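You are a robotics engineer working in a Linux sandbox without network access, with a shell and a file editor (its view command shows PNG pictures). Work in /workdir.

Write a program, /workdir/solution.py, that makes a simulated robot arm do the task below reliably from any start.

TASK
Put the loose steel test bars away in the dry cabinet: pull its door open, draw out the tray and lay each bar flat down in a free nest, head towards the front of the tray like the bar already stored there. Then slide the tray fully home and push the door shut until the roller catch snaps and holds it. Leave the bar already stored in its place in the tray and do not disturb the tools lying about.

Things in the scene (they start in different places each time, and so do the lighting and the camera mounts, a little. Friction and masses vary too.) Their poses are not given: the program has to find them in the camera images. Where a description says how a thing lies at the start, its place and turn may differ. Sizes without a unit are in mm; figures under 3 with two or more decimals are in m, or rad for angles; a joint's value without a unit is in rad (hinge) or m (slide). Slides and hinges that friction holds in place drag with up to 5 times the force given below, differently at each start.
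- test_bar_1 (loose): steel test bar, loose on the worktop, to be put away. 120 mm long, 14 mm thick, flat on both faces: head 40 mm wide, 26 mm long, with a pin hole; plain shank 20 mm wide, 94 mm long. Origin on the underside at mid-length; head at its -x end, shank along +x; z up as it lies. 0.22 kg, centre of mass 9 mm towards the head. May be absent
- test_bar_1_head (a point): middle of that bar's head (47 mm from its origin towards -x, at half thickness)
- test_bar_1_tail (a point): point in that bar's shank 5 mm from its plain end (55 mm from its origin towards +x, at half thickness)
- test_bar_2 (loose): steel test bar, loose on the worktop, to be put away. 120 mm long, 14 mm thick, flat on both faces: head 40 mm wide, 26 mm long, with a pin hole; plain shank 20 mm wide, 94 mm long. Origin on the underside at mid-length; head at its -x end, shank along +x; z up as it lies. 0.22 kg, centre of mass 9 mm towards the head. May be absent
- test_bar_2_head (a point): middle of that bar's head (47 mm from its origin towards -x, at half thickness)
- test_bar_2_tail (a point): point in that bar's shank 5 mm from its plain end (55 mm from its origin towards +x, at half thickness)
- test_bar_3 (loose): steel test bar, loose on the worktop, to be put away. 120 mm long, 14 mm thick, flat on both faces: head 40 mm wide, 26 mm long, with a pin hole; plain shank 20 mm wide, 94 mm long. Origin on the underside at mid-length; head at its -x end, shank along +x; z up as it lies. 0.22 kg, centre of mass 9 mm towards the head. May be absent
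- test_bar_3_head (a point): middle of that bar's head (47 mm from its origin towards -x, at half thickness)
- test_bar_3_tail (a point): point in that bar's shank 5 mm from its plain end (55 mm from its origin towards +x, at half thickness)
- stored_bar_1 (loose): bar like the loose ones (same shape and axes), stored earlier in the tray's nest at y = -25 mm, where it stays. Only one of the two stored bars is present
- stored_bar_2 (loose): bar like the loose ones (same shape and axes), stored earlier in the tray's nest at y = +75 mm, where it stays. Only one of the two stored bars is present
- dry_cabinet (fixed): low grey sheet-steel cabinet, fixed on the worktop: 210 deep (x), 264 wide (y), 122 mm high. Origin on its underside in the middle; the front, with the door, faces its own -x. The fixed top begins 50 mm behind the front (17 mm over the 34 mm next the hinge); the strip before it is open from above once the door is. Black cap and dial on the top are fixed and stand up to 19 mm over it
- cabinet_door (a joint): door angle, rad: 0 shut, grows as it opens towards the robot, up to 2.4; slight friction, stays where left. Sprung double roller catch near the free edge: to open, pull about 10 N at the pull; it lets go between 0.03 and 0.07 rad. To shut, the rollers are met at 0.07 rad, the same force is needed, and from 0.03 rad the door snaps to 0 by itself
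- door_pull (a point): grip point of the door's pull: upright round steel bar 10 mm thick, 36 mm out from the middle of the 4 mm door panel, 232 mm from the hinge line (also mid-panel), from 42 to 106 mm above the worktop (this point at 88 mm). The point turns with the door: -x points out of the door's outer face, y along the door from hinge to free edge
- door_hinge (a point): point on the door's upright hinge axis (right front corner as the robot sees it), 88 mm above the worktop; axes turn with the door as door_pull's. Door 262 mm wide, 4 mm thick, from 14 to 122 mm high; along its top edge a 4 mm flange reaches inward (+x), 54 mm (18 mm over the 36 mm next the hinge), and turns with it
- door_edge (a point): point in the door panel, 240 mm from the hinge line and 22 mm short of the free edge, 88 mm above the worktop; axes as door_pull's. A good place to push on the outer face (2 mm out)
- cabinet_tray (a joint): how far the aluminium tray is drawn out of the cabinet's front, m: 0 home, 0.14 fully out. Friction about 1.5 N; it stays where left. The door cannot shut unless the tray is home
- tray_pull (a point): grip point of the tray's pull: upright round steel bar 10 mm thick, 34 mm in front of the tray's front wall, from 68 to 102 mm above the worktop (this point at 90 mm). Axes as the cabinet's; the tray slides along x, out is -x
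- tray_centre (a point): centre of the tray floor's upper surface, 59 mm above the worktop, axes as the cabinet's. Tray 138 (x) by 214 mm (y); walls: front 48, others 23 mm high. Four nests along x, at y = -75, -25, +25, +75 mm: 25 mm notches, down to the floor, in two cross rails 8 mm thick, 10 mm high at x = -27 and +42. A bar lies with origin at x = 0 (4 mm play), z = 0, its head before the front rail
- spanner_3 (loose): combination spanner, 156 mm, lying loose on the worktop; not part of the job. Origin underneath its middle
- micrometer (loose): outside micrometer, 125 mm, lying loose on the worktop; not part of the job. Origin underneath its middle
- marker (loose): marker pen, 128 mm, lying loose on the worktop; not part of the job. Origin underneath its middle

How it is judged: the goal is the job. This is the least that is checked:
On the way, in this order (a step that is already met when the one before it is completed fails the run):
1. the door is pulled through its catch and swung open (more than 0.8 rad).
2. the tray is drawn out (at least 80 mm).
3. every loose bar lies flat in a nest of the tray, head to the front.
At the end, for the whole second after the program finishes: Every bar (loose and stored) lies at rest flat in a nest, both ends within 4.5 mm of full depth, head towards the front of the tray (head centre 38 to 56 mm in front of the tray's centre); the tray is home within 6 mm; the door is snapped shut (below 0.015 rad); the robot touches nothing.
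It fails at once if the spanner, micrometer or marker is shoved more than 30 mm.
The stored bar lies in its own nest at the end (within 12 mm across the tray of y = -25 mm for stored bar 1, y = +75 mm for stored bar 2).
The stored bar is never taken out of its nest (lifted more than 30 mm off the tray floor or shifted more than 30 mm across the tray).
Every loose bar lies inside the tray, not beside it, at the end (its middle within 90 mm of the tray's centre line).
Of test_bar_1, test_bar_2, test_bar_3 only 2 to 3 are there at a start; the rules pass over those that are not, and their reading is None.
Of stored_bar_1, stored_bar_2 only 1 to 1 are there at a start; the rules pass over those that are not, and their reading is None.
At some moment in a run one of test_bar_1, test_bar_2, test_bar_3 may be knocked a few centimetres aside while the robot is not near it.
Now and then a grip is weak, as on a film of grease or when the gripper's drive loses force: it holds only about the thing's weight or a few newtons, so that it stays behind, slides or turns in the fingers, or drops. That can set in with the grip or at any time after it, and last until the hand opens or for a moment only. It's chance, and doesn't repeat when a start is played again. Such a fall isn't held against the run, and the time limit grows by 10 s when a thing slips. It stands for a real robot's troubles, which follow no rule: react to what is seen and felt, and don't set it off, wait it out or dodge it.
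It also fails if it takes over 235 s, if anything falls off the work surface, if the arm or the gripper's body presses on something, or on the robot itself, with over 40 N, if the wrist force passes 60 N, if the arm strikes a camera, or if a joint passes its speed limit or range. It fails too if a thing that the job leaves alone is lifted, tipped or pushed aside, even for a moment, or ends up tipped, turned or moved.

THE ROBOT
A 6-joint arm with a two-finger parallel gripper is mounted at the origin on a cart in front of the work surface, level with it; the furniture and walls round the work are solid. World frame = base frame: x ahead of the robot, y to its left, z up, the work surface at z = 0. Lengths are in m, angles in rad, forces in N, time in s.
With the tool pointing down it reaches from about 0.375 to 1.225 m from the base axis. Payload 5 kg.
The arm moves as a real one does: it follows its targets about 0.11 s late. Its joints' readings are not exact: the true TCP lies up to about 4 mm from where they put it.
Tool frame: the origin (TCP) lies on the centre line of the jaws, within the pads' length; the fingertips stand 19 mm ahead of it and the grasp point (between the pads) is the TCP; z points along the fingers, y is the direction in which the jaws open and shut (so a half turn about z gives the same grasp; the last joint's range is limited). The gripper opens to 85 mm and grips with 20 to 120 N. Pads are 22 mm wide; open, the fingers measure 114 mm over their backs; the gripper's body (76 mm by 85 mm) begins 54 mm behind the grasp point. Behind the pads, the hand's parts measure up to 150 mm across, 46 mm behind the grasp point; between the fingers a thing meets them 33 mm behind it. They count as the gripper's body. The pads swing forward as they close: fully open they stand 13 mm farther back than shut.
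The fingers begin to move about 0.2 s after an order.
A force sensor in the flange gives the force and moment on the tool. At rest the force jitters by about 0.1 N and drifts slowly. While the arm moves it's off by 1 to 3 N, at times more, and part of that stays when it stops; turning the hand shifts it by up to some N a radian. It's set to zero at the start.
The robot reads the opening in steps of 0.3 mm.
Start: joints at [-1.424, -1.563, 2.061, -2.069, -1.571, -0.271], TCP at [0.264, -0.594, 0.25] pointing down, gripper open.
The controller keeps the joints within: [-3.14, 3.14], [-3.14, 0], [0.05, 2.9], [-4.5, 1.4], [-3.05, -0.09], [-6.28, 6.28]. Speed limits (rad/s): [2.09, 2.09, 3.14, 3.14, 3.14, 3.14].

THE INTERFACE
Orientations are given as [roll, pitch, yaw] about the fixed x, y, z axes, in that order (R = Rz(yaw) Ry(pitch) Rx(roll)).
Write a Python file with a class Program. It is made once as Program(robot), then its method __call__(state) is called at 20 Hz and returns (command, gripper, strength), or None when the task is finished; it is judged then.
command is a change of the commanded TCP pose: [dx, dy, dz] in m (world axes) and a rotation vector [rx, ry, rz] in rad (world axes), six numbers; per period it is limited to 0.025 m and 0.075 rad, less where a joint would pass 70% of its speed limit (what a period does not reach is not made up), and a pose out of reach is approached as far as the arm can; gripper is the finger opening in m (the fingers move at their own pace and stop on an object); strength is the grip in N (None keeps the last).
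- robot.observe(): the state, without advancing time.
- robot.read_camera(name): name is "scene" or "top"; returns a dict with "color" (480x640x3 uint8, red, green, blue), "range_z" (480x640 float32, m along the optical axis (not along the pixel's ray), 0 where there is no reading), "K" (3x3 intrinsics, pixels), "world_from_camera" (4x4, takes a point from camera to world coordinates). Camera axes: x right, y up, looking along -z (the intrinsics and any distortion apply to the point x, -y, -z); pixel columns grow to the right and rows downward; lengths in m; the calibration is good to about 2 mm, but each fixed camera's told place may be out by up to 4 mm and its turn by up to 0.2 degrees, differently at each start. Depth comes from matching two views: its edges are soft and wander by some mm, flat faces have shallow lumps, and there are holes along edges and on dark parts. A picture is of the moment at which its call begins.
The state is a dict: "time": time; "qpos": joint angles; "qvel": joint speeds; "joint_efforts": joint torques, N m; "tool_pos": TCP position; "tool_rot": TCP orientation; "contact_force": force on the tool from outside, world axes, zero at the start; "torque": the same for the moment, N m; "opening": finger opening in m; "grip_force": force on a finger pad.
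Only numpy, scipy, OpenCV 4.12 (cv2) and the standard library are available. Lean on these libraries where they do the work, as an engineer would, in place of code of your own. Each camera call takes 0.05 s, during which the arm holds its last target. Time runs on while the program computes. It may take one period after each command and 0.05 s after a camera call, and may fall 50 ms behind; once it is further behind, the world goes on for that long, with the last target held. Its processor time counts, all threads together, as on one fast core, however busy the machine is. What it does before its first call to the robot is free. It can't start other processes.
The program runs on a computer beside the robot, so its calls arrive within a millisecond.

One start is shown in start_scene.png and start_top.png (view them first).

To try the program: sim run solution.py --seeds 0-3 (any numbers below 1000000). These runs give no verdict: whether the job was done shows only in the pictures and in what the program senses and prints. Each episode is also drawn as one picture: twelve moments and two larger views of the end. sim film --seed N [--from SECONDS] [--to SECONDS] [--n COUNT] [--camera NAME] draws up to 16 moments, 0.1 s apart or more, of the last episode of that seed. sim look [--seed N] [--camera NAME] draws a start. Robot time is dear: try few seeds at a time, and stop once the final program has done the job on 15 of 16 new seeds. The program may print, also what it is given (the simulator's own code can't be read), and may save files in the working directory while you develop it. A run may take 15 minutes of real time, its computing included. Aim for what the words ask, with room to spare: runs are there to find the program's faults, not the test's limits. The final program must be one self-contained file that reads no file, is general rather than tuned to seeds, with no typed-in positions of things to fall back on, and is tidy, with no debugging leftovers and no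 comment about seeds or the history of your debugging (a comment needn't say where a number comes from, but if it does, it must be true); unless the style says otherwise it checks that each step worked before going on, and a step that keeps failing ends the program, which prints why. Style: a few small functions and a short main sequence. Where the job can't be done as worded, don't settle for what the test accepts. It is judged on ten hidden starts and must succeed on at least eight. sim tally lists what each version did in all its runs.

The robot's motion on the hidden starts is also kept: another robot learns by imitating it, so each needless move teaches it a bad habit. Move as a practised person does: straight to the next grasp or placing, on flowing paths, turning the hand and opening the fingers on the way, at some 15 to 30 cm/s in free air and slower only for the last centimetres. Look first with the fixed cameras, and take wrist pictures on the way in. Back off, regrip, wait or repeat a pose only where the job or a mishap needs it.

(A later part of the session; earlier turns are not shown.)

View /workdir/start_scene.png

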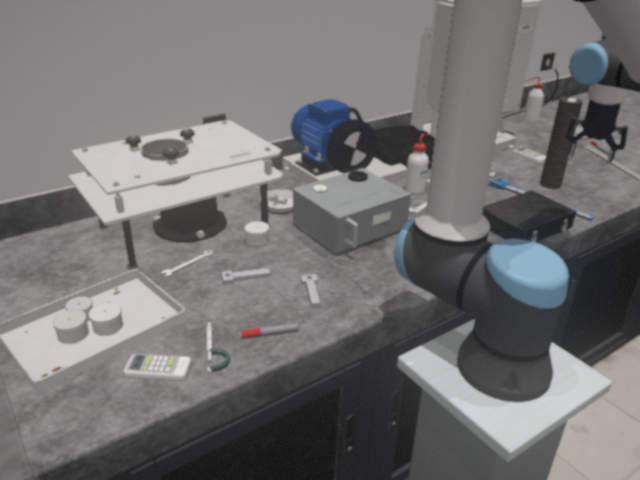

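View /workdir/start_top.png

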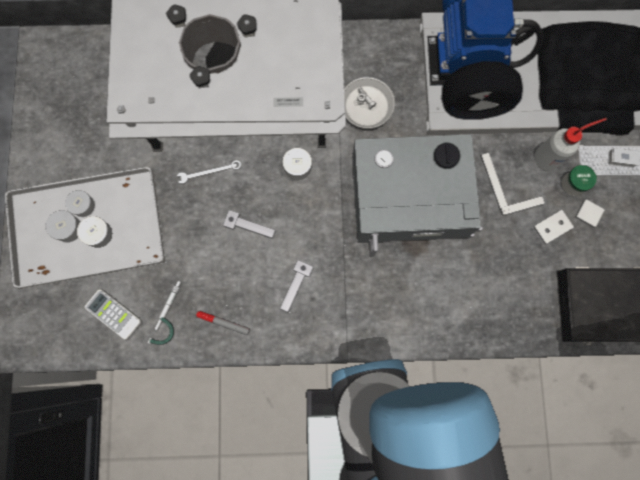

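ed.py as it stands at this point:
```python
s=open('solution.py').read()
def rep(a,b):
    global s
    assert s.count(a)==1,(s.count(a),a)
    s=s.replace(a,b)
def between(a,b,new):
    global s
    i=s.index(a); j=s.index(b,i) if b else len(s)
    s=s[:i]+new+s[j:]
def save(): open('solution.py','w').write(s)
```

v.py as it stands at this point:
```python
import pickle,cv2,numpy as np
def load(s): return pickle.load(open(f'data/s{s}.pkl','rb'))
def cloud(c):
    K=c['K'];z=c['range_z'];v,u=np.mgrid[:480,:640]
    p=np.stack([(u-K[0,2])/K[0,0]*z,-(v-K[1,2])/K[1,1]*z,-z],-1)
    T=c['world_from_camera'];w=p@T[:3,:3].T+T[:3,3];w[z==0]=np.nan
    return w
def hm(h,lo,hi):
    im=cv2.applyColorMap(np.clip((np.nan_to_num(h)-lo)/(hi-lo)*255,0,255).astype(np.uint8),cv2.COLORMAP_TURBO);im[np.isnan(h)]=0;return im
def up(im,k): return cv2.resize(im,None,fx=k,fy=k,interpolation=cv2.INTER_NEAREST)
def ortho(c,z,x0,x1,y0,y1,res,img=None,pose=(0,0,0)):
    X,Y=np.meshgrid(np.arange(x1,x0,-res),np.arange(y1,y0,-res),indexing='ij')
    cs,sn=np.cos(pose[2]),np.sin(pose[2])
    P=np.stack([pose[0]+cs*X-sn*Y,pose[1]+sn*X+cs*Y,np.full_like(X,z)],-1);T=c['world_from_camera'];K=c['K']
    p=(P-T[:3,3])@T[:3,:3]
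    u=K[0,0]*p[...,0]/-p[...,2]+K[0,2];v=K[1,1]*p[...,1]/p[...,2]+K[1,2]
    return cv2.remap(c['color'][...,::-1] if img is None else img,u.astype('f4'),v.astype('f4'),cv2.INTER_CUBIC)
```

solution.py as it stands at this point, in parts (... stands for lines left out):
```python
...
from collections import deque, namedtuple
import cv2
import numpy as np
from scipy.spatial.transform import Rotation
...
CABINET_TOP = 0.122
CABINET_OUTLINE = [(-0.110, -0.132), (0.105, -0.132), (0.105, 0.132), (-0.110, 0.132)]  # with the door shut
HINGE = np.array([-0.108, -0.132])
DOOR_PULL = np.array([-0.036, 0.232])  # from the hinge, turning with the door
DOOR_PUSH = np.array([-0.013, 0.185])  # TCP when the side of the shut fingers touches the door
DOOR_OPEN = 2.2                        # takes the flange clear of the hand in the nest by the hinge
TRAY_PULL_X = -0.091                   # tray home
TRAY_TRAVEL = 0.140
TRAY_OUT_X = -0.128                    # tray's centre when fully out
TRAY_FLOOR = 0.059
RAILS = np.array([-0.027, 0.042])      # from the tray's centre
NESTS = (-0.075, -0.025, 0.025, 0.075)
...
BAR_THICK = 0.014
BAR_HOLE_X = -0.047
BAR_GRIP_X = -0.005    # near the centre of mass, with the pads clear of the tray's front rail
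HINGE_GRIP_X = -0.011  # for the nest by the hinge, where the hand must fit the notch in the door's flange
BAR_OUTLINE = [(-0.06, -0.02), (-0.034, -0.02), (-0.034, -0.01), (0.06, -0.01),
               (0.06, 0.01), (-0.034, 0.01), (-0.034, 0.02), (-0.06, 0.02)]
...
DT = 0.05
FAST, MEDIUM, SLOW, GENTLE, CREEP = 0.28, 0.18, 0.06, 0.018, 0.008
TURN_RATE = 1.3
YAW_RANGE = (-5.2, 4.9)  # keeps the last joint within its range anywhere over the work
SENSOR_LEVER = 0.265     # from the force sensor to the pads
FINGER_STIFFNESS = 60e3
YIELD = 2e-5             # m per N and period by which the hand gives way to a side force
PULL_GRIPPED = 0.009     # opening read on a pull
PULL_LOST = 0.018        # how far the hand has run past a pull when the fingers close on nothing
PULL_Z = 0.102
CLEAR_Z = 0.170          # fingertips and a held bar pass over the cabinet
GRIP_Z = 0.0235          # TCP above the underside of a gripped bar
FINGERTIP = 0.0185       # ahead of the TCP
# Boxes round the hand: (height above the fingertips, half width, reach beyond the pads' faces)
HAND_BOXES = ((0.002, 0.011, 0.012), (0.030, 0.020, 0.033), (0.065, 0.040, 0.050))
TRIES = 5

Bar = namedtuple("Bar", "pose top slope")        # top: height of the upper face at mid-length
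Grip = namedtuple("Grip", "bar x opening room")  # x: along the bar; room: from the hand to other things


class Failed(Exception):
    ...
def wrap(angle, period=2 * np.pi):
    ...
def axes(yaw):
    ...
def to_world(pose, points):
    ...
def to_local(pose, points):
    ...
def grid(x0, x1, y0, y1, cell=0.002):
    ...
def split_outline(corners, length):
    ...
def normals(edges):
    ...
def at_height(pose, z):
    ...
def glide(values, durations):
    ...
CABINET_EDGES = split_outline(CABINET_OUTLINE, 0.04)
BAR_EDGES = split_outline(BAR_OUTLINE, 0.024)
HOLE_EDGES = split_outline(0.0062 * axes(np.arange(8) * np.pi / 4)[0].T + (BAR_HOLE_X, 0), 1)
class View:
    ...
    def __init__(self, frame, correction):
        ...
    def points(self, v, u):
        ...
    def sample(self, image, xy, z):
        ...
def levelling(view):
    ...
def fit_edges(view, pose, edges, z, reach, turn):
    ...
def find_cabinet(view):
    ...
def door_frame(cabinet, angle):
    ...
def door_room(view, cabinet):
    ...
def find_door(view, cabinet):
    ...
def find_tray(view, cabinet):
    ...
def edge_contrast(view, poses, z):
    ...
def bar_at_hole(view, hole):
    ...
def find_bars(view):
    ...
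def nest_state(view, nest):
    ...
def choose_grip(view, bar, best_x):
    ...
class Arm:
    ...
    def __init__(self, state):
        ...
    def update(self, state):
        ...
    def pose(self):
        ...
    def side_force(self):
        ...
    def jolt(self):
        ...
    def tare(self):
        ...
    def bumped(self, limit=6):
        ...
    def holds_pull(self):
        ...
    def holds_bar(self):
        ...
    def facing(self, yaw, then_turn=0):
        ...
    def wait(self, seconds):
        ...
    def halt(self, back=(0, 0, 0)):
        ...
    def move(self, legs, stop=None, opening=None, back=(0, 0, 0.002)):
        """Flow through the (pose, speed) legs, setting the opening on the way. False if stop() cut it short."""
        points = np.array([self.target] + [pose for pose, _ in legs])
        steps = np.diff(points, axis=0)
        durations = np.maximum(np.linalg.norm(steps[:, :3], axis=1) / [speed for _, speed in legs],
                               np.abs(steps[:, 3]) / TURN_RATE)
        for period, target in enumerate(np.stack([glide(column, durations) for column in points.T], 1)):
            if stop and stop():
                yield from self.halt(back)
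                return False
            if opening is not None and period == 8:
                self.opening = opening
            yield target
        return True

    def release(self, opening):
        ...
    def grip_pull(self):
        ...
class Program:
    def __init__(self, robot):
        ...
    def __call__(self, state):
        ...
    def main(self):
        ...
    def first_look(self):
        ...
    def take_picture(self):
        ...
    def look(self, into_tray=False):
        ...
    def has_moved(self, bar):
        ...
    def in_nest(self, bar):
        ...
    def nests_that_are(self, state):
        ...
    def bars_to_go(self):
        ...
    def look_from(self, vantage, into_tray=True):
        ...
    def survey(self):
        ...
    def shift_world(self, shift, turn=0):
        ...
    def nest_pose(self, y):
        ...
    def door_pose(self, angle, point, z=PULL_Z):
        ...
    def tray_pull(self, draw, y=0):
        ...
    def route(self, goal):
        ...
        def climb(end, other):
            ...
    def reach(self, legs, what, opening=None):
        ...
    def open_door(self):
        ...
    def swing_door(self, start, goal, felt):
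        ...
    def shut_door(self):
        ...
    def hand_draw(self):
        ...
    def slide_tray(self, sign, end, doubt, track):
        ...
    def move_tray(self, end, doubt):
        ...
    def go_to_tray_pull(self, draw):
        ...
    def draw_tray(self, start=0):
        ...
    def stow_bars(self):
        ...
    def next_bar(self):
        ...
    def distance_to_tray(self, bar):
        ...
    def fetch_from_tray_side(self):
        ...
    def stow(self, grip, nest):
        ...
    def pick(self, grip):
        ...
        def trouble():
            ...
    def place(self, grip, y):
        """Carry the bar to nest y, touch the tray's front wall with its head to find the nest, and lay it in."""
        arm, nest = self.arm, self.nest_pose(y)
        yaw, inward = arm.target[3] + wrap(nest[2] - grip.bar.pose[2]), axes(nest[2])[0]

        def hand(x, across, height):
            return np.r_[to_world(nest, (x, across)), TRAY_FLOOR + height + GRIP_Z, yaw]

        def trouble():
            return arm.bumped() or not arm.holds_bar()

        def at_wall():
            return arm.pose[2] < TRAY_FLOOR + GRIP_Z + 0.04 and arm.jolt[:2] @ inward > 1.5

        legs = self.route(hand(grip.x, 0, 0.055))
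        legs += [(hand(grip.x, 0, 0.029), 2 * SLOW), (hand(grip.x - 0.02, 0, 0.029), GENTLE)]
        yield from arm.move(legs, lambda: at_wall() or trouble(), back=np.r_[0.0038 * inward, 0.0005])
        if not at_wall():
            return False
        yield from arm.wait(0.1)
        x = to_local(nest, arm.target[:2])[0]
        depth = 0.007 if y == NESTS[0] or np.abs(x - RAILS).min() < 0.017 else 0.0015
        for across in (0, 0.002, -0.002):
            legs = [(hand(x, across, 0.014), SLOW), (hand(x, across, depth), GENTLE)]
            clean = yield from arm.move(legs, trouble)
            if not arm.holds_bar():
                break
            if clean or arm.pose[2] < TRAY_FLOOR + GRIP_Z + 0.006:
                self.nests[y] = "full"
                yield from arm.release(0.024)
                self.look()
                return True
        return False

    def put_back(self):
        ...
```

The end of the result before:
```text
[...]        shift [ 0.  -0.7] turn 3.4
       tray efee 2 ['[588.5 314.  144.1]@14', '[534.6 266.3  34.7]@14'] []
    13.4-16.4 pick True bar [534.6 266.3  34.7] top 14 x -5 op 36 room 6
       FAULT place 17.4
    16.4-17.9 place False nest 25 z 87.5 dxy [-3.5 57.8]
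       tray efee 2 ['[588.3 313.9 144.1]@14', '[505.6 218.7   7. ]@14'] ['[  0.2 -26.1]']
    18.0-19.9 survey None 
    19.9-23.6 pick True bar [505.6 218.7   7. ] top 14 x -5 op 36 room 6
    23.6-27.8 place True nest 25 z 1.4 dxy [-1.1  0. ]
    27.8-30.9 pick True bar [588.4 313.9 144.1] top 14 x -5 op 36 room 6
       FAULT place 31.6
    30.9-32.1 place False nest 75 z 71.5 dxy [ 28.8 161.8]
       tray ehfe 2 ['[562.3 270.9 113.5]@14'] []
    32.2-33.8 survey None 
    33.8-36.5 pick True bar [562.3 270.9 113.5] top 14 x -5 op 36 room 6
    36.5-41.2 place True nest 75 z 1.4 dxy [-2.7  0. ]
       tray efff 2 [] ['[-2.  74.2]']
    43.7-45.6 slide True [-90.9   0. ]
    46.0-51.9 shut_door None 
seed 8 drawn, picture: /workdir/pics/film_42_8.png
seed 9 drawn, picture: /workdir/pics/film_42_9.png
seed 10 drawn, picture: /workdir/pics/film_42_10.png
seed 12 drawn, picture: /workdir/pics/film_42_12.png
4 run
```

```bash
cd /workdir; python3 - <<'E'
from ed import *
rep("(0.030, 0.020, 0.033), (0.065, 0.040, 0.050))","(0.030, 0.018, 0.033), (0.065, 0.018, 0.048), (0.068, 0.039, 0.028))")
rep('''        yield from arm.wait(0.1)
        x = to_local(nest''','''        x = to_local(nest''')
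rep("            if stop and stop():","            if period > 2 and stop and stop():  # the forces of what went before need a moment to fade")
save()
E
python3 - <<'E'
from v import *
from solution import *
log,pics,cab,L=pickle.load(open('data/run9.pkl','rb'))
V=View(pics[-3][2],L)
for b in find_bars(V): print(choose_grip(V,b,BAR_GRIP_X))
E
cat solution.py; wc solution.py; awk 'length>120' solution.py
```

```text
Grip(bar=Bar(pose=array([0.53026318, 0.08574731, 0.52359878]), top=0.014, slope=0), x=np.float64(-0.011000000000000001), opening=0.036, room=np.float64(0.006))
"""Put the loose test bars away in the dry cabinet.

Everything is located with the top camera. The arm feels the door pull's arc and the tray's pull, which
tells it how far the camera's world is shifted from its own. Plane poses are (x, y, yaw), hand poses
(x, y, z, yaw) with the tool pointing down; units are m, rad, N and s.
"""
from collections import deque, namedtuple

import cv2
import numpy as np
from scipy.spatial.transform import Rotation

cv2.setNumThreads(1)

# Cabinet, in its own frame
CABINET_TOP = 0.122
CABINET_OUTLINE = [(-0.110, -0.132), (0.105, -0.132), (0.105, 0.132), (-0.110, 0.132)]  # with the door shut
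HINGE = np.array([-0.108, -0.132])
DOOR_PULL = np.array([-0.036, 0.232])  # from the hinge, turning with the door
DOOR_PUSH = np.array([-0.013, 0.185])  # TCP when the side of the shut fingers touches the door
DOOR_OPEN = 2.2                        # takes the flange clear of the hand in the nest by the hinge
TRAY_PULL_X = -0.091                   # tray home
TRAY_TRAVEL = 0.140
TRAY_OUT_X = -0.128                    # tray's centre when fully out
TRAY_FLOOR = 0.059
RAILS = np.array([-0.027, 0.042])      # from the tray's centre
NESTS = (-0.075, -0.025, 0.025, 0.075)

# Bar, in its own frame
BAR_THICK = 0.014
BAR_HOLE_X = -0.047
BAR_GRIP_X = -0.005    # near the centre of mass, with the pads clear of the tray's front rail
HINGE_GRIP_X = -0.011  # for the nest by the hinge, where the hand must fit the notch in the door's flange
BAR_OUTLINE = [(-0.06, -0.02), (-0.034, -0.02), (-0.034, -0.01), (0.06, -0.01),
               (0.06, 0.01), (-0.034, 0.01), (-0.034, 0.02), (-0.06, 0.02)]

# Hand
DT = 0.05
FAST, MEDIUM, SLOW, GENTLE, CREEP = 0.28, 0.18, 0.06, 0.018, 0.008
TURN_RATE = 1.3
YAW_RANGE = (-5.2, 4.9)  # keeps the last joint within its range anywhere over the work
SENSOR_LEVER = 0.265     # from the force sensor to the pads
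FINGER_STIFFNESS = 60e3
YIELD = 2e-5             # m per N and period by which the hand gives way to a side force
PULL_GRIPPED = 0.009     # opening read on a pull
PULL_LOST = 0.018        # how far the hand has run past a pull when the fingers close on nothing
PULL_Z = 0.102
CLEAR_Z = 0.170          # fingertips and a held bar pass over the cabinet
GRIP_Z = 0.0235          # TCP above the underside of a gripped bar
FINGERTIP = 0.0185       # ahead of the TCP
# Boxes round the hand: (height above the fingertips, half width, reach beyond the pads' faces)
HAND_BOXES = ((0.002, 0.011, 0.012), (0.030, 0.018, 0.033), (0.065, 0.018, 0.048), (0.068, 0.039, 0.028))
TRIES = 5

Bar = namedtuple("Bar", "pose top slope")        # top: height of the upper face at mid-length
Grip = namedtuple("Grip", "bar x opening room")  # x: along the bar; room: from the hand to other things


class Failed(Exception):
    """A step did not work and cannot be put right."""


# ---------------------------------------------------------------- geometry

def wrap(angle, period=2 * np.pi):
    return (angle + period / 2) % period - period / 2


def axes(yaw):
    """Rows are the x and y axes of a frame turned by yaw."""
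    return np.array([[np.cos(yaw), np.sin(yaw)], [-np.sin(yaw), np.cos(yaw)]])


def to_world(pose, points):
    return np.asarray(points) @ axes(pose[-1]) + pose[:2]


def to_local(pose, points):
    return (np.asarray(points) - pose[:2]) @ axes(pose[-1]).T


def grid(x0, x1, y0, y1, cell=0.002):
    xs, ys = np.arange(x0, x1 + cell / 2, cell), np.arange(y0, y1 + cell / 2, cell)
    return np.stack(np.meshgrid(xs, ys, indexing="ij"), -1)


def split_outline(corners, length):
    """A polygon as an array of short edges."""
    edges = []
    for a, b in zip(np.array(corners), np.roll(corners, -1, 0)):
        points = np.linspace(a, b, 1 + max(1, round(np.linalg.norm(b - a) / length)))
        edges += zip(points[:-1], points[1:])
    return np.array(edges)


def normals(edges):
    along = edges[:, 1] - edges[:, 0]
    return along @ axes(-np.pi / 2) / np.linalg.norm(along, axis=1)[:, None]


def at_height(pose, z):
    return np.array([pose[0], pose[1], z, pose[3]])


def glide(values, durations):
    """One value per period through the given ones, with rounded corners and a soft start and stop."""
    knots = np.r_[0, np.cumsum(np.maximum(durations, 1e-6))]
    window = np.hanning(10)[1:-1]
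    times = np.arange(2 - len(window), knots[-1] / DT + len(window)) * DT
    return np.convolve(np.interp(times, knots, values), window / window.sum(), "valid")


CABINET_EDGES = split_outline(CABINET_OUTLINE, 0.04)
BAR_EDGES = split_outline(BAR_OUTLINE, 0.024)
HOLE_EDGES = split_outline(0.0062 * axes(np.arange(8) * np.pi / 4)[0].T + (BAR_HOLE_X, 0), 1)


# ---------------------------------------------------------------- vision

class View:
    """One camera picture, with a correction applied to the camera's told pose."""

    def __init__(self, frame, correction):
        self.K, self.T = frame["K"], correction @ frame["world_from_camera"]
        self.colour = frame["color"].astype(np.float32)
        self.grey = cv2.cvtColor(self.colour, cv2.COLOR_RGB2GRAY)
        weight = cv2.GaussianBlur((frame["range_z"] > 0).astype(np.float32), (5, 5), 1.0)
        self.depth = cv2.GaussianBlur(frame["range_z"], (5, 5), 1.0) / np.where(weight > 0.1, weight, np.nan)
        self.height = self.points(*np.indices(self.depth.shape))[..., 2].astype(np.float32)

    def points(self, v, u):
        """World points of the pixels in rows v and columns u."""
        K = self.K
        rays = np.stack([(u - K[0, 2]) / K[0, 0], (K[1, 2] - v) / K[1, 1], -np.ones(u.shape)], -1)
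        return (rays * self.depth[v, u, None]) @ self.T[:3, :3].T + self.T[:3, 3]

    def sample(self, image, xy, z):
        """Values of an image where it shows a 2-D array of world points at height z."""
        p = (np.dstack([xy, np.broadcast_to(z, xy.shape[:2])]) - self.T[:3, 3]) @ self.T[:3, :3]
        u = self.K[0, 2] - self.K[0, 0] * p[..., 0] / p[..., 2]
        v = self.K[1, 2] + self.K[1, 1] * p[..., 1] / p[..., 2]
        return cv2.remap(image, np.float32(u), np.float32(v), cv2.INTER_LINEAR, borderMode=cv2.BORDER_REPLICATE)


def levelling(view):
    """Correction of the camera's pose that puts the worktop at z = 0."""
    points = view.points(*np.indices(view.depth.shape)[:, ::3, ::3]).reshape(-1, 3)
    rows, plane = np.c_[points[:, :2], np.ones(len(points))], np.zeros(3)
    for tolerance in (0.012, 0.005, 0.003):
        near = np.abs(points[:, 2] - rows @ plane) < tolerance
        plane = np.linalg.lstsq(rows[near], points[near, 2], rcond=None)[0]
    eye, correction = view.T[:3, 3], np.eye(4)
    correction[:3, :3] = Rotation.from_rotvec([-plane[1], plane[0], 0]).as_matrix()
    correction[:3, 3] = eye - correction[:3, :3] @ eye - [0, 0, plane @ [eye[0], eye[1], 1]]
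    return correction


def fit_edges(view, pose, edges, z, reach, turn):
    """Shift an outline at height z by up to reach and turn it by up to turn, onto the colour edges."""
    step, half, normal = 0.00025, 6, normals(edges)
    lever = np.sum(edges.mean(1) @ axes(np.pi / 2) * normal, 1)
    on_edge = np.linspace(edges[:, 0], edges[:, 1], 7, axis=1)
    for scale in (1, 0.25):
        n = int((1.5 * reach + turn * np.abs(lever).max()) * scale / step) + 2 * half
        across = on_edge[:, :, None] + np.arange(-n, n + 1)[:, None] * step * normal[:, None, None]
        strips = view.sample(view.colour, to_world(pose, across).reshape(-1, 2 * n + 1, 2), z)
        profile = strips.reshape(len(edges), 7, -1, 3).mean(1)
        contrast = np.linalg.norm(profile[:, 2 * half:] - profile[:, :-2 * half], axis=2) ** 0.7
        moves = (np.indices((17, 17, 17)).reshape(3, -1).T / 8 - 1) * scale * (reach, reach, turn)
        shift = np.rint(moves @ np.c_[normal, lever].T / step).astype(int) + n - half
        best = moves[contrast[np.arange(len(edges)), shift].sum(1).argmax()]
        pose = np.r_[to_world(pose, best[:2]), pose[2] + best[2]]
    return pose


def find_cabinet(view):
    """Pose of the shut cabinet: the patch of its height and size."""
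    mask = np.uint8(np.abs(view.height - CABINET_TOP - 0.005) < 0.018)
    count, labels = cv2.connectedComponents(cv2.morphologyEx(mask, cv2.MORPH_OPEN, np.ones((9, 9))))
    for label in range(1, count):
        centre, size, angle = cv2.minAreaRect(np.float32(view.points(*np.nonzero(labels == label))[:, :2]))
        if np.abs(np.sort(size) - np.ptp(CABINET_OUTLINE, axis=0)).max() < 0.025:
            yaw = wrap(np.radians(angle) + (np.pi / 2 if size[0] > size[1] else 0), np.pi)
            return fit_edges(view, np.r_[centre, yaw], CABINET_EDGES, CABINET_TOP, 0.008, 0.05)
    raise Failed("the cabinet is not to be seen")


def door_frame(cabinet, angle):
    return np.r_[to_world(cabinet, HINGE), cabinet[2] + angle]


def door_room(view, cabinet):
    """How far the door can be opened before it or its pull comes near anything on the worktop."""
    outer_side = grid(-0.045, 0, 0.10, 0.27, 0.005)
    for angle in np.linspace(1.8, DOOR_OPEN, 17):
        heights = view.sample(view.height, to_world(door_frame(cabinet, angle + 0.05), outer_side), 0.03)
        if np.sum((heights > 0.03) & (heights < 0.12)) > 2:
            break
    return angle


def find_door(view, cabinet):
    """The open door's angle, from its flange, or None if that is not to be seen."""
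    flange, angles = grid(0, 0.05, 0.05, 0.15, 0.005), np.arange(0.8, 2.5, 0.01)
    cover = np.array([np.mean(np.abs(view.sample(view.height, to_world(door_frame(cabinet, angle), flange),
                                                 CABINET_TOP) - CABINET_TOP) < 0.02) for angle in angles])
    return angles[cover > 0.9 * cover.max()].mean() if cover.max() > 0.85 else None


def find_tray(view, cabinet):
    """How far the open tray is out, from the dark teeth of its rails, or None if they are not to be seen."""
    lanes = to_world(cabinet, grid(-0.18, -0.02, -0.05, 0.05, 0.001)[:, ::50])
    grey, heights = (cv2.blur(view.sample(image, lanes, 0.066), (1, 5)) for image in (view.grey, view.height))
    darkness = np.clip(1 - grey / np.minimum(np.roll(grey, 8, 0), np.roll(grey, -8, 0)), 0, 0.4)
    darkness = np.mean(darkness * (heights < 0.08), axis=1)
    shifts = np.arange(-3, 45)
    score = darkness[np.rint((TRAY_OUT_X + RAILS + 0.18) * 1000).astype(int) + shifts[:, None]].min(1)
    return TRAY_TRAVEL - shifts[score.argmax()] / 1000 if score.max() > 0.07 else None


def edge_contrast(view, poses, z):
    """Colour step across each edge of a bar, for each of the poses."""
    middles = BAR_EDGES.mean(1) + np.array([-0.003, 0.003])[:, None, None] * normals(BAR_EDGES)
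    turns = np.moveaxis(axes(poses[:, 2]), -1, 0)
    inner, outer = (view.sample(view.colour, side @ turns + poses[:, None, :2], z) for side in middles)
    return np.linalg.norm(inner - outer, axis=2)


def bar_at_hole(view, hole):
    """The bar whose pin hole is at this point, or None if the dark spot is something else."""
    yaws = np.linspace(-np.pi, np.pi, 120, endpoint=False)
    poses = np.c_[hole[:2] - BAR_HOLE_X * axes(yaws)[0].T, yaws]
    contrast = edge_contrast(view, poses, hole[2])
    best = np.sqrt(contrast).sum(1).argmax()
    if np.median(contrast[best]) < 12:
        return None
    spine = grid(-0.048, 0.052, -0.002, 0.002)
    heights = view.sample(view.height, to_world(poses[best], spine), hole[2]).mean(1)
    if np.isnan(heights).any():
        return None
    slope, top = np.polyfit(spine[:, 0, 0], heights, 1)
    if abs(top - BAR_THICK) < 0.005:
        slope, top = 0, BAR_THICK
    if np.std(heights - slope * spine[:, 0, 0]) > 0.005 or top < BAR_THICK:
        return None
    pose = fit_edges(view, poses[best], np.r_[BAR_EDGES, HOLE_EDGES], top, 0.003, 0.06)
    face = view.sample(view.grey, to_world(pose, grid(-0.03, 0.054, -0.004, 0.004)), top)
    sharp = np.percentile(edge_contrast(view, pose[None], top), 30) > 14
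    plain = np.median(np.abs(np.diff(face[::2], axis=0))) < 0.02 * face.mean()
    return Bar(pose, top, slope) if sharp and plain else None


def find_bars(view):
    """All bars in plain sight, at any height. A pin hole is a spot darker than everything round it."""
    grey = cv2.GaussianBlur(view.grey, (3, 3), 0.8)
    ring = cv2.circle(np.zeros((9, 9), np.uint8), (4, 4), 4, 1)
    shade = grey / (cv2.erode(grey, ring) + 1)
    spots = (shade < 0.85) & (shade == cv2.erode(shade, np.ones((7, 7))))
    spots &= (view.height > 0.007) & (view.height < 0.16)
    bars = (bar_at_hole(view, hole) for hole in view.points(*np.nonzero(spots)))
    return [bar for bar in bars if bar]


def nest_state(view, nest):
    """One of empty, full, askew and hidden. The tail end is enough to go by when the arm hides the rest."""
    top = TRAY_FLOOR + BAR_THICK
    patch = view.sample(view.height, to_world(nest, grid(-0.046, 0.052, -0.008, 0.008)), top)
    seen = cv2.erode(np.uint8(patch.max(1) < 0.125), np.ones((13, 1))).ravel() > 0
    if not seen[-7:].all():
        return "hidden"
    heights = np.convolve(patch[seen, 3:6].mean(1), np.ones(7) / 7, "valid")
    if np.abs(heights - TRAY_FLOOR).max() < 0.007:
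        return "empty"
    return "full" if np.abs(heights - top + 0.001).max() < 0.006 else "askew"


def choose_grip(view, bar, best_x):
    """The place on the shank, as near best_x as may be, and the opening that leave the hand room."""
    cells = to_world(bar.pose, grid(-0.08, 0.11, -0.1, 0.1))
    heights, grey = (view.sample(image, cells, bar.top) for image in (view.height, view.grey))
    eye = view.T[:3, 3]
    cells = eye[:2] + (cells - eye[:2]) * ((eye[2] - heights) / (eye[2] - bar.top))[..., None]
    x, y = np.moveaxis(to_local(bar.pose, cells), -1, 0)
    y = np.abs(y)
    outside = np.minimum(np.maximum(np.abs(x) - 0.06, y - 0.01), np.maximum(np.abs(x - BAR_HOLE_X) - 0.013, y - 0.02))
    above_tips = heights - (bar.top + bar.slope * np.clip(x, -0.02, 0.045) - BAR_THICK + GRIP_Z - FINGERTIP)
    not_arm = cv2.dilate(np.uint8(heights > 0.16), np.ones((11, 11))) == 0
    things = [(above_tips > box[0]) & (outside > 0.007) & not_arm for box in HAND_BOXES]
    if bar.top == BAR_THICK:  # thin bright tools show better in colour than in depth
        things[0] |= (grey > 1.45 * np.median(grey)) & (outside > 0.004) & (heights < 0.03)
    grips = []
    for opening in (0.036, 0.030):
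        for place in np.arange(-0.017, 0.045, 0.002):
            gaps = [np.maximum(np.abs(x[m] - place) - width, y[m] - opening / 2 - reach)
                    for m, (_, width, reach) in zip(things, HAND_BOXES)]
            grips.append(Grip(bar, place, opening, np.partition(np.concatenate(gaps + [[0.006] * 4]), 3)[3]))
    return max(grips, key=lambda grip: grip.room - 0.04 * abs(grip.x - best_x) + 0.2 * grip.opening)


# ---------------------------------------------------------------- arm

class Arm:
    """The hand's targets and readings. Motions are generators that yield one target per period."""
< truncated lines 305-490 >
...oose) != self.bars_to_go():
            yield from self.look_from(self.door_pose(self.door_angle, DOOR_PULL))
        draw = find_tray(self.view, self.cabinet)
        if draw and draw < TRAY_TRAVEL - 0.003:
            yield from self.draw_tray(draw)

    def shift_world(self, shift, turn=0):
        """Correct what the camera tells by what the arm has felt: a shift, and a turn about the cabinet."""
        fix, centre = np.eye(4), self.cabinet[:2]
        fix[:2, :2] = axes(turn).T
        fix[:2, 3] = centre + shift - fix[:2, :2] @ centre
        self.correction = fix @ self.correction
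        self.cabinet = self.cabinet + np.r_[shift, turn]

    # Places and routes

    def nest_pose(self, y):
        return np.r_[to_world(self.cabinet, (TRAY_OUT_X, y)), self.cabinet[2]]

    def door_pose(self, angle, point, z=PULL_Z):
        frame = door_frame(self.cabinet, angle)
        return np.r_[to_world(frame, point), z, self.arm.facing(frame[2])]

    def tray_pull(self, draw, y=0):
        return np.r_[to_world(self.cabinet, (TRAY_PULL_X - draw, y)), PULL_Z, self.arm.facing(self.cabinet[2])]

    def route(self, goal):
        """Legs up, over the cabinet and down to goal; over the open worktop they rise and fall on a slant."""
        def climb(end, other):
            y, y_other = to_local(self.cabinet, [end[:2], other[:2]])[:, 1]
            share = np.clip((y - 0.22) / max(y - y_other, 0.01), 0, 0.5)
            high = at_height(end + share * (other - end), max(CLEAR_Z, end[2]))
            return at_height(end, min(end[2] + 0.065, high[2])) if share else high, high
        (lifted, risen), (above, over) = climb(self.arm.target, goal), climb(goal, self.arm.target)
        return [(lifted, MEDIUM), (risen, FAST), (over, FAST), (above, FAST), (goal, MEDIUM)]

    def reach(self, legs, what, opening=None):
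        if not (yield from self.arm.move(legs, lambda: self.arm.bumped(12), opening)):
            raise Failed(f"the hand ran into something on its way to {what}")

    # Door

    def open_door(self):
        arm, goal = self.arm, door_room(self.view, self.cabinet)
        pull = self.door_pose(0, DOOR_PULL)
        yield from self.reach([(at_height(pull, CLEAR_Z), FAST), (pull, MEDIUM)], "the door's pull", 0.032)
        angle, felt = 0, []
        for attempt in range(TRIES):
            if (yield from arm.grip_pull()):
                if attempt == 0:
                    across = to_local(self.cabinet, arm.target[:2])[1] - (HINGE + DOOR_PULL)[1]
                    self.shift_world(across * axes(self.cabinet[2])[1])
                angle = yield from self.swing_door(angle, goal, felt)
            if not arm.holds_pull():
                angle = max(angle - PULL_LOST / DOOR_PULL[1], 0)
            yield from arm.release(0.028)
            angle = find_door(self.take_picture(), self.cabinet) or angle
            if angle > goal - 0.08:
                self.door_angle = angle
                self.shift_world(np.linalg.lstsq(np.array(felt)[:, :2], np.array(felt)[:, 2], rcond=None)[0])
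                return
            yield from self.reach([(self.door_pose(angle, DOOR_PULL), SLOW)], "the door's pull")
        raise Failed("the door would not open")

    def swing_door(self, start, goal, felt):
        """Take the pull round the hinge, giving way radially. Returns the angle at which it ended or was lost.

        Adds to felt how the pull's distance from the supposed hinge changed with the direction from it.
        """
        arm, hinge, radius = self.arm, to_world(self.cabinet, HINGE), np.linalg.norm(DOOR_PULL)
        stretch, arc = np.linalg.norm(arm.target[:2] - hinge) - radius, []
        past_catch = max(start, 0.08)
        for angle in glide([start, past_catch, goal], [(past_catch - start) / 0.25, (goal - past_catch) / 0.9]):
            if not arm.holds_pull():
                yield from arm.halt()
                x, y = to_local(door_frame(self.cabinet, 0), arm.target[:2])
                angle, arc = np.arctan2(-x, y) - np.arctan2(-DOOR_PULL[0], DOOR_PULL[1]), arc[:-6]
                break
            if np.linalg.norm(arm.side_force) > 35:
                yield from arm.halt()
                raise Failed("the door is stuck")
            distance = np.linalg.norm(arm.pose[:2] - hinge)
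            outward = (arm.pose[:2] - hinge) / distance
            push = arm.side_force @ outward
            arc.append([*outward, distance + push / FINGER_STIFFNESS])
            stretch += push * YIELD
            yield self.door_pose(angle, DOOR_PULL * (1 + stretch / radius))
        if len(arc) > 12:
            felt.extend(arc - np.mean(arc, axis=0))
        return angle

    def shut_door(self):
        """Push the door round with the shut fingers, and follow it a little way once the catch has taken it."""
        arm, start, z = self.arm, self.door_angle + 0.1, CABINET_TOP - 0.002
        behind = self.door_pose(start, DOOR_PUSH, z)
        behind[3] = arm.facing(behind[3], -start)
        yield from self.reach(self.route(behind), "the door's outer face", 0)
        arm.tare()
        peak, let_go = 0, None
        for angle in glide([start, 0.10, 0.02, -0.025], [(start - 0.10) / 1.1, 0.5, 1.0]):
            push = -arm.side_force @ axes(self.cabinet[2] + angle)[0]
            gap = DOOR_PUSH[0] - to_local(door_frame(self.cabinet, 0), arm.pose[:2])[0]
            peak = max(peak, push) if gap < 0.02 else 0
            if let_go is None and gap < 0.009 and peak > 6 and push < 2:
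                let_go = gap
            snapped = let_go is not None and (gap < let_go - 0.0025 or push > 5)
            if snapped or push > 30:
                break
            yield self.door_pose(angle, DOOR_PUSH, z)
        yield from arm.halt()
        yield from arm.move([(self.door_pose(max(angle, 0) + 0.12, DOOR_PUSH, CLEAR_Z + 0.01), MEDIUM)])
        if not snapped:
            raise Failed("the door's catch did not snap")

    # Tray

    def hand_draw(self):
        return TRAY_PULL_X - to_local(self.cabinet, self.arm.target[:2])[0]

    def slide_tray(self, sign, end, doubt, track):
        """Slide the held tray out (+1) or in (-1). True if its stop was felt, which may be doubt before end."""
        arm, (inward, across) = self.arm, axes(self.cabinet[2])
        start, y = self.hand_draw(), to_local(self.cabinet, arm.target[:2])[1]
        run = max(sign * (end - start) - doubt, 0)
        for draw in glide([start, start + sign * run, end + sign * 0.025], [run / 0.15, (doubt + 0.025) / CREEP]):
            track.append(to_local(self.cabinet, arm.pose[:2]) + (0, arm.side_force @ across / FINGER_STIFFNESS))
            stopped = sign * arm.side_force @ inward > 11
            if stopped or not arm.holds_pull():
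                break
            y += arm.side_force @ across * YIELD
            yield self.tray_pull(draw, y)
        yield from arm.halt(np.r_[sign * 0.0005 * inward, 0])
        return stopped and sign * (end - self.hand_draw()) < doubt + 0.002

    def move_tray(self, end, doubt):
        """Grip the pull, slide the tray to its stop and let go. Returns the pull's path in the cabinet's frame."""
        arm, sign, track = self.arm, 1 if end else -1, []
        for _ in range(TRIES):
            there = (yield from arm.grip_pull()) and (yield from self.slide_tray(sign, end, doubt, track))
            draw = self.hand_draw() - (0 if arm.holds_pull() else sign * PULL_LOST)
            yield from arm.release(0.024)
            if there:
                return np.array(track)
            doubt = 0.013
            yield from self.reach([(self.tray_pull(np.clip(draw, 0, TRAY_TRAVEL)), SLOW)], "the tray's pull")
        raise Failed("the tray would not " + ("come out" if end else "go home"))

    def go_to_tray_pull(self, draw):
        yield from self.reach(self.route(self.tray_pull(draw)), "the tray's pull", 0.020)

    def draw_tray(self, start=0):
        yield from self.go_to_tray_pull(start)
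        track = yield from self.move_tray(TRAY_TRAVEL, 0.005 if start else 0.003)
        if not start:
            slope, across = np.polyfit(*track.T, 1)
            self.shift_world(across * axes(self.cabinet[2])[1], slope)
        self.look(into_tray=True)

    # Bars

    def stow_bars(self):
        """Ends with the open hand round the tray's pull and every bar seen in a nest."""
        mishaps, surveyed = 0, False
        while mishaps < TRIES:
            if self.bars_to_go() <= 0:
                yield from self.go_to_tray_pull(TRAY_TRAVEL)
                self.look(into_tray=True)
                if self.bars_to_go() <= 0 and not self.loose:
                    return
                self.bar_count = max(self.bar_count, len(self.loose) + len(self.nests_that_are("full")) - 1)
            elif plan := self.next_bar():
                if (yield from self.stow(*plan)):
                    surveyed = False
                    continue
            elif surveyed and not self.nests_that_are("askew"):
                yield from self.fetch_from_tray_side()
            yield from self.survey()
            mishaps, surveyed = mishaps + 1, True
        raise Failed(f"{self.bars_to_go()} bar(s) could not be found, gripped or laid in a nest")

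    def next_bar(self):
        """The next grip and its nest, or None. The leftmost free nests are filled, from the hinge side on."""
        free = (self.nests_that_are("empty") or self.nests_that_are("askew"))[-self.bars_to_go():]
        best_x = HINGE_GRIP_X if NESTS[0] in free else BAR_GRIP_X
        grips = [grip for bar in self.loose if (grip := choose_grip(self.view, bar, best_x)).room > -0.003]
        if not (free and grips):
            return None
        grip = min(grips, key=lambda grip: (grip.bar.top < TRAY_FLOOR, grip.room < 0.002, abs(grip.x - best_x) > 0.005,
                                            self.distance_to_tray(grip.bar)))
        return grip, free[-1] if NESTS[0] in free and abs(grip.x - best_x) > 0.005 else free[0]

    def distance_to_tray(self, bar):
        return np.linalg.norm(bar.pose[:2] - self.nest_pose(0)[:2])

    def fetch_from_tray_side(self):
        """With the tray pushed in for the while, move a bar that lies under it or too close to it."""
        yield from self.go_to_tray_pull(TRAY_TRAVEL)
        yield from self.move_tray(0, doubt=0.005)
        yield from self.look_from(self.door_pose(self.door_angle, DOOR_PULL), into_tray=False)
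        if not self.loose:
            raise Failed("a bar is missing")
        grip = choose_grip(self.view, min(self.loose, key=self.distance_to_tray), BAR_GRIP_X)
        if grip.room < -0.005 or self.free_spot is None:
            raise Failed("there is no room for the fingers beside a bar")
        if (yield from self.pick(grip)):
            yield from self.put_back()
        yield from self.draw_tray()

    def stow(self, grip, nest):
        """Pick and place one bar; if it stays behind at the lift, grip it again on the spot."""
        for _ in range(2):
            if not (yield from self.pick(grip)):
                return False
            gripped_at = self.arm.target
            if grip.bar.top == BAR_THICK:
                self.free_spot = gripped_at
            if (yield from self.place(grip, nest)):
                return True
            barely_lifted = np.linalg.norm((self.arm.pose - gripped_at)[:3]) < 0.025
            yield from self.arm.wait(0.15)
            if self.arm.state["opening"] > 0.008:
                yield from self.put_back()
                break
            if not barely_lifted or grip.bar.top > BAR_THICK:
                break
        return False

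    def pick(self, grip):
        """Grip a bar, checking once more on the way in that it still lies there."""
        arm, bar = self.arm, grip.bar
        z = bar.top + bar.slope * grip.x - BAR_THICK + GRIP_Z
        yaw = arm.facing(bar.pose[2], wrap(self.cabinet[2] - bar.pose[2]))
        pose = np.r_[to_world(bar.pose, (grip.x, 0)), z, yaw]
        check_due = np.linalg.norm(arm.target[:2] - pose[:2]) > 0.25

        def trouble():
            nonlocal check_due
            if check_due and np.linalg.norm(arm.target[:2] - pose[:2]) < 0.19:
                check_due = False
                return self.has_moved(bar)
            return arm.bumped()

        if np.linalg.norm(arm.target[:3] - pose[:3]) < 0.03:  # it has just stayed behind
            yield from arm.release(grip.opening)
            legs = [(at_height(pose, arm.target[2]), SLOW), (pose, GENTLE)]
        else:
            legs = self.route(at_height(pose, z + 0.016)) + [(pose, SLOW)]
        if not (yield from arm.move(legs, trouble, grip.opening)):
            return False
        arm.opening, arm.strength = 0, 30 + 800 * abs(grip.x - BAR_GRIP_X)
        yield from arm.wait(0.4)
        if not arm.holds_bar():
            yield from arm.release(max(grip.opening, arm.state["opening"] + 0.006))
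            return False
        return True

    def place(self, grip, y):
        """Carry the bar to nest y, touch the tray's front wall with its head to find the nest, and lay it in."""
        arm, nest = self.arm, self.nest_pose(y)
        yaw, inward = arm.target[3] + wrap(nest[2] - grip.bar.pose[2]), axes(nest[2])[0]

        def hand(x, across, height):
            return np.r_[to_world(nest, (x, across)), TRAY_FLOOR + height + GRIP_Z, yaw]

        def trouble():
            return arm.bumped() or not arm.holds_bar()

        def at_wall():
            return arm.pose[2] < TRAY_FLOOR + GRIP_Z + 0.04 and arm.jolt[:2] @ inward > 1.5

        legs = self.route(hand(grip.x, 0, 0.055))
        legs += [(hand(grip.x, 0, 0.029), 2 * SLOW), (hand(grip.x - 0.02, 0, 0.029), GENTLE)]
        yield from arm.move(legs, lambda: at_wall() or trouble(), back=np.r_[0.0038 * inward, 0.0005])
        if not at_wall():
            return False
        x = to_local(nest, arm.target[:2])[0]
        depth = 0.007 if y == NESTS[0] or np.abs(x - RAILS).min() < 0.017 else 0.0015
        for across in (0, 0.002, -0.002):
            legs = [(hand(x, across, 0.014), SLOW), (hand(x, across, depth), GENTLE)]
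            clean = yield from arm.move(legs, trouble)
            if not arm.holds_bar():
                break
            if clean or arm.pose[2] < TRAY_FLOOR + GRIP_Z + 0.006:
                self.nests[y] = "full"
                yield from arm.release(0.024)
                self.look()
                return True
        return False

    def put_back(self):
        """Lay a bar that is held badly flat on the worktop again, to be gripped afresh."""
        arm, spot = self.arm, self.free_spot + (0, 0, 0.001, 0)
        arm.strength = 20
        legs = self.route(spot + (0, 0, 0.04, 0)) + [(spot + (0, 0, 0.008, 0), SLOW), (spot, GENTLE)]
        yield from arm.move(legs, lambda: arm.bumped(20) or arm.state["opening"] < 0.008)
        yield from arm.release(0.030)
  784  4514 37622 solution.py
```

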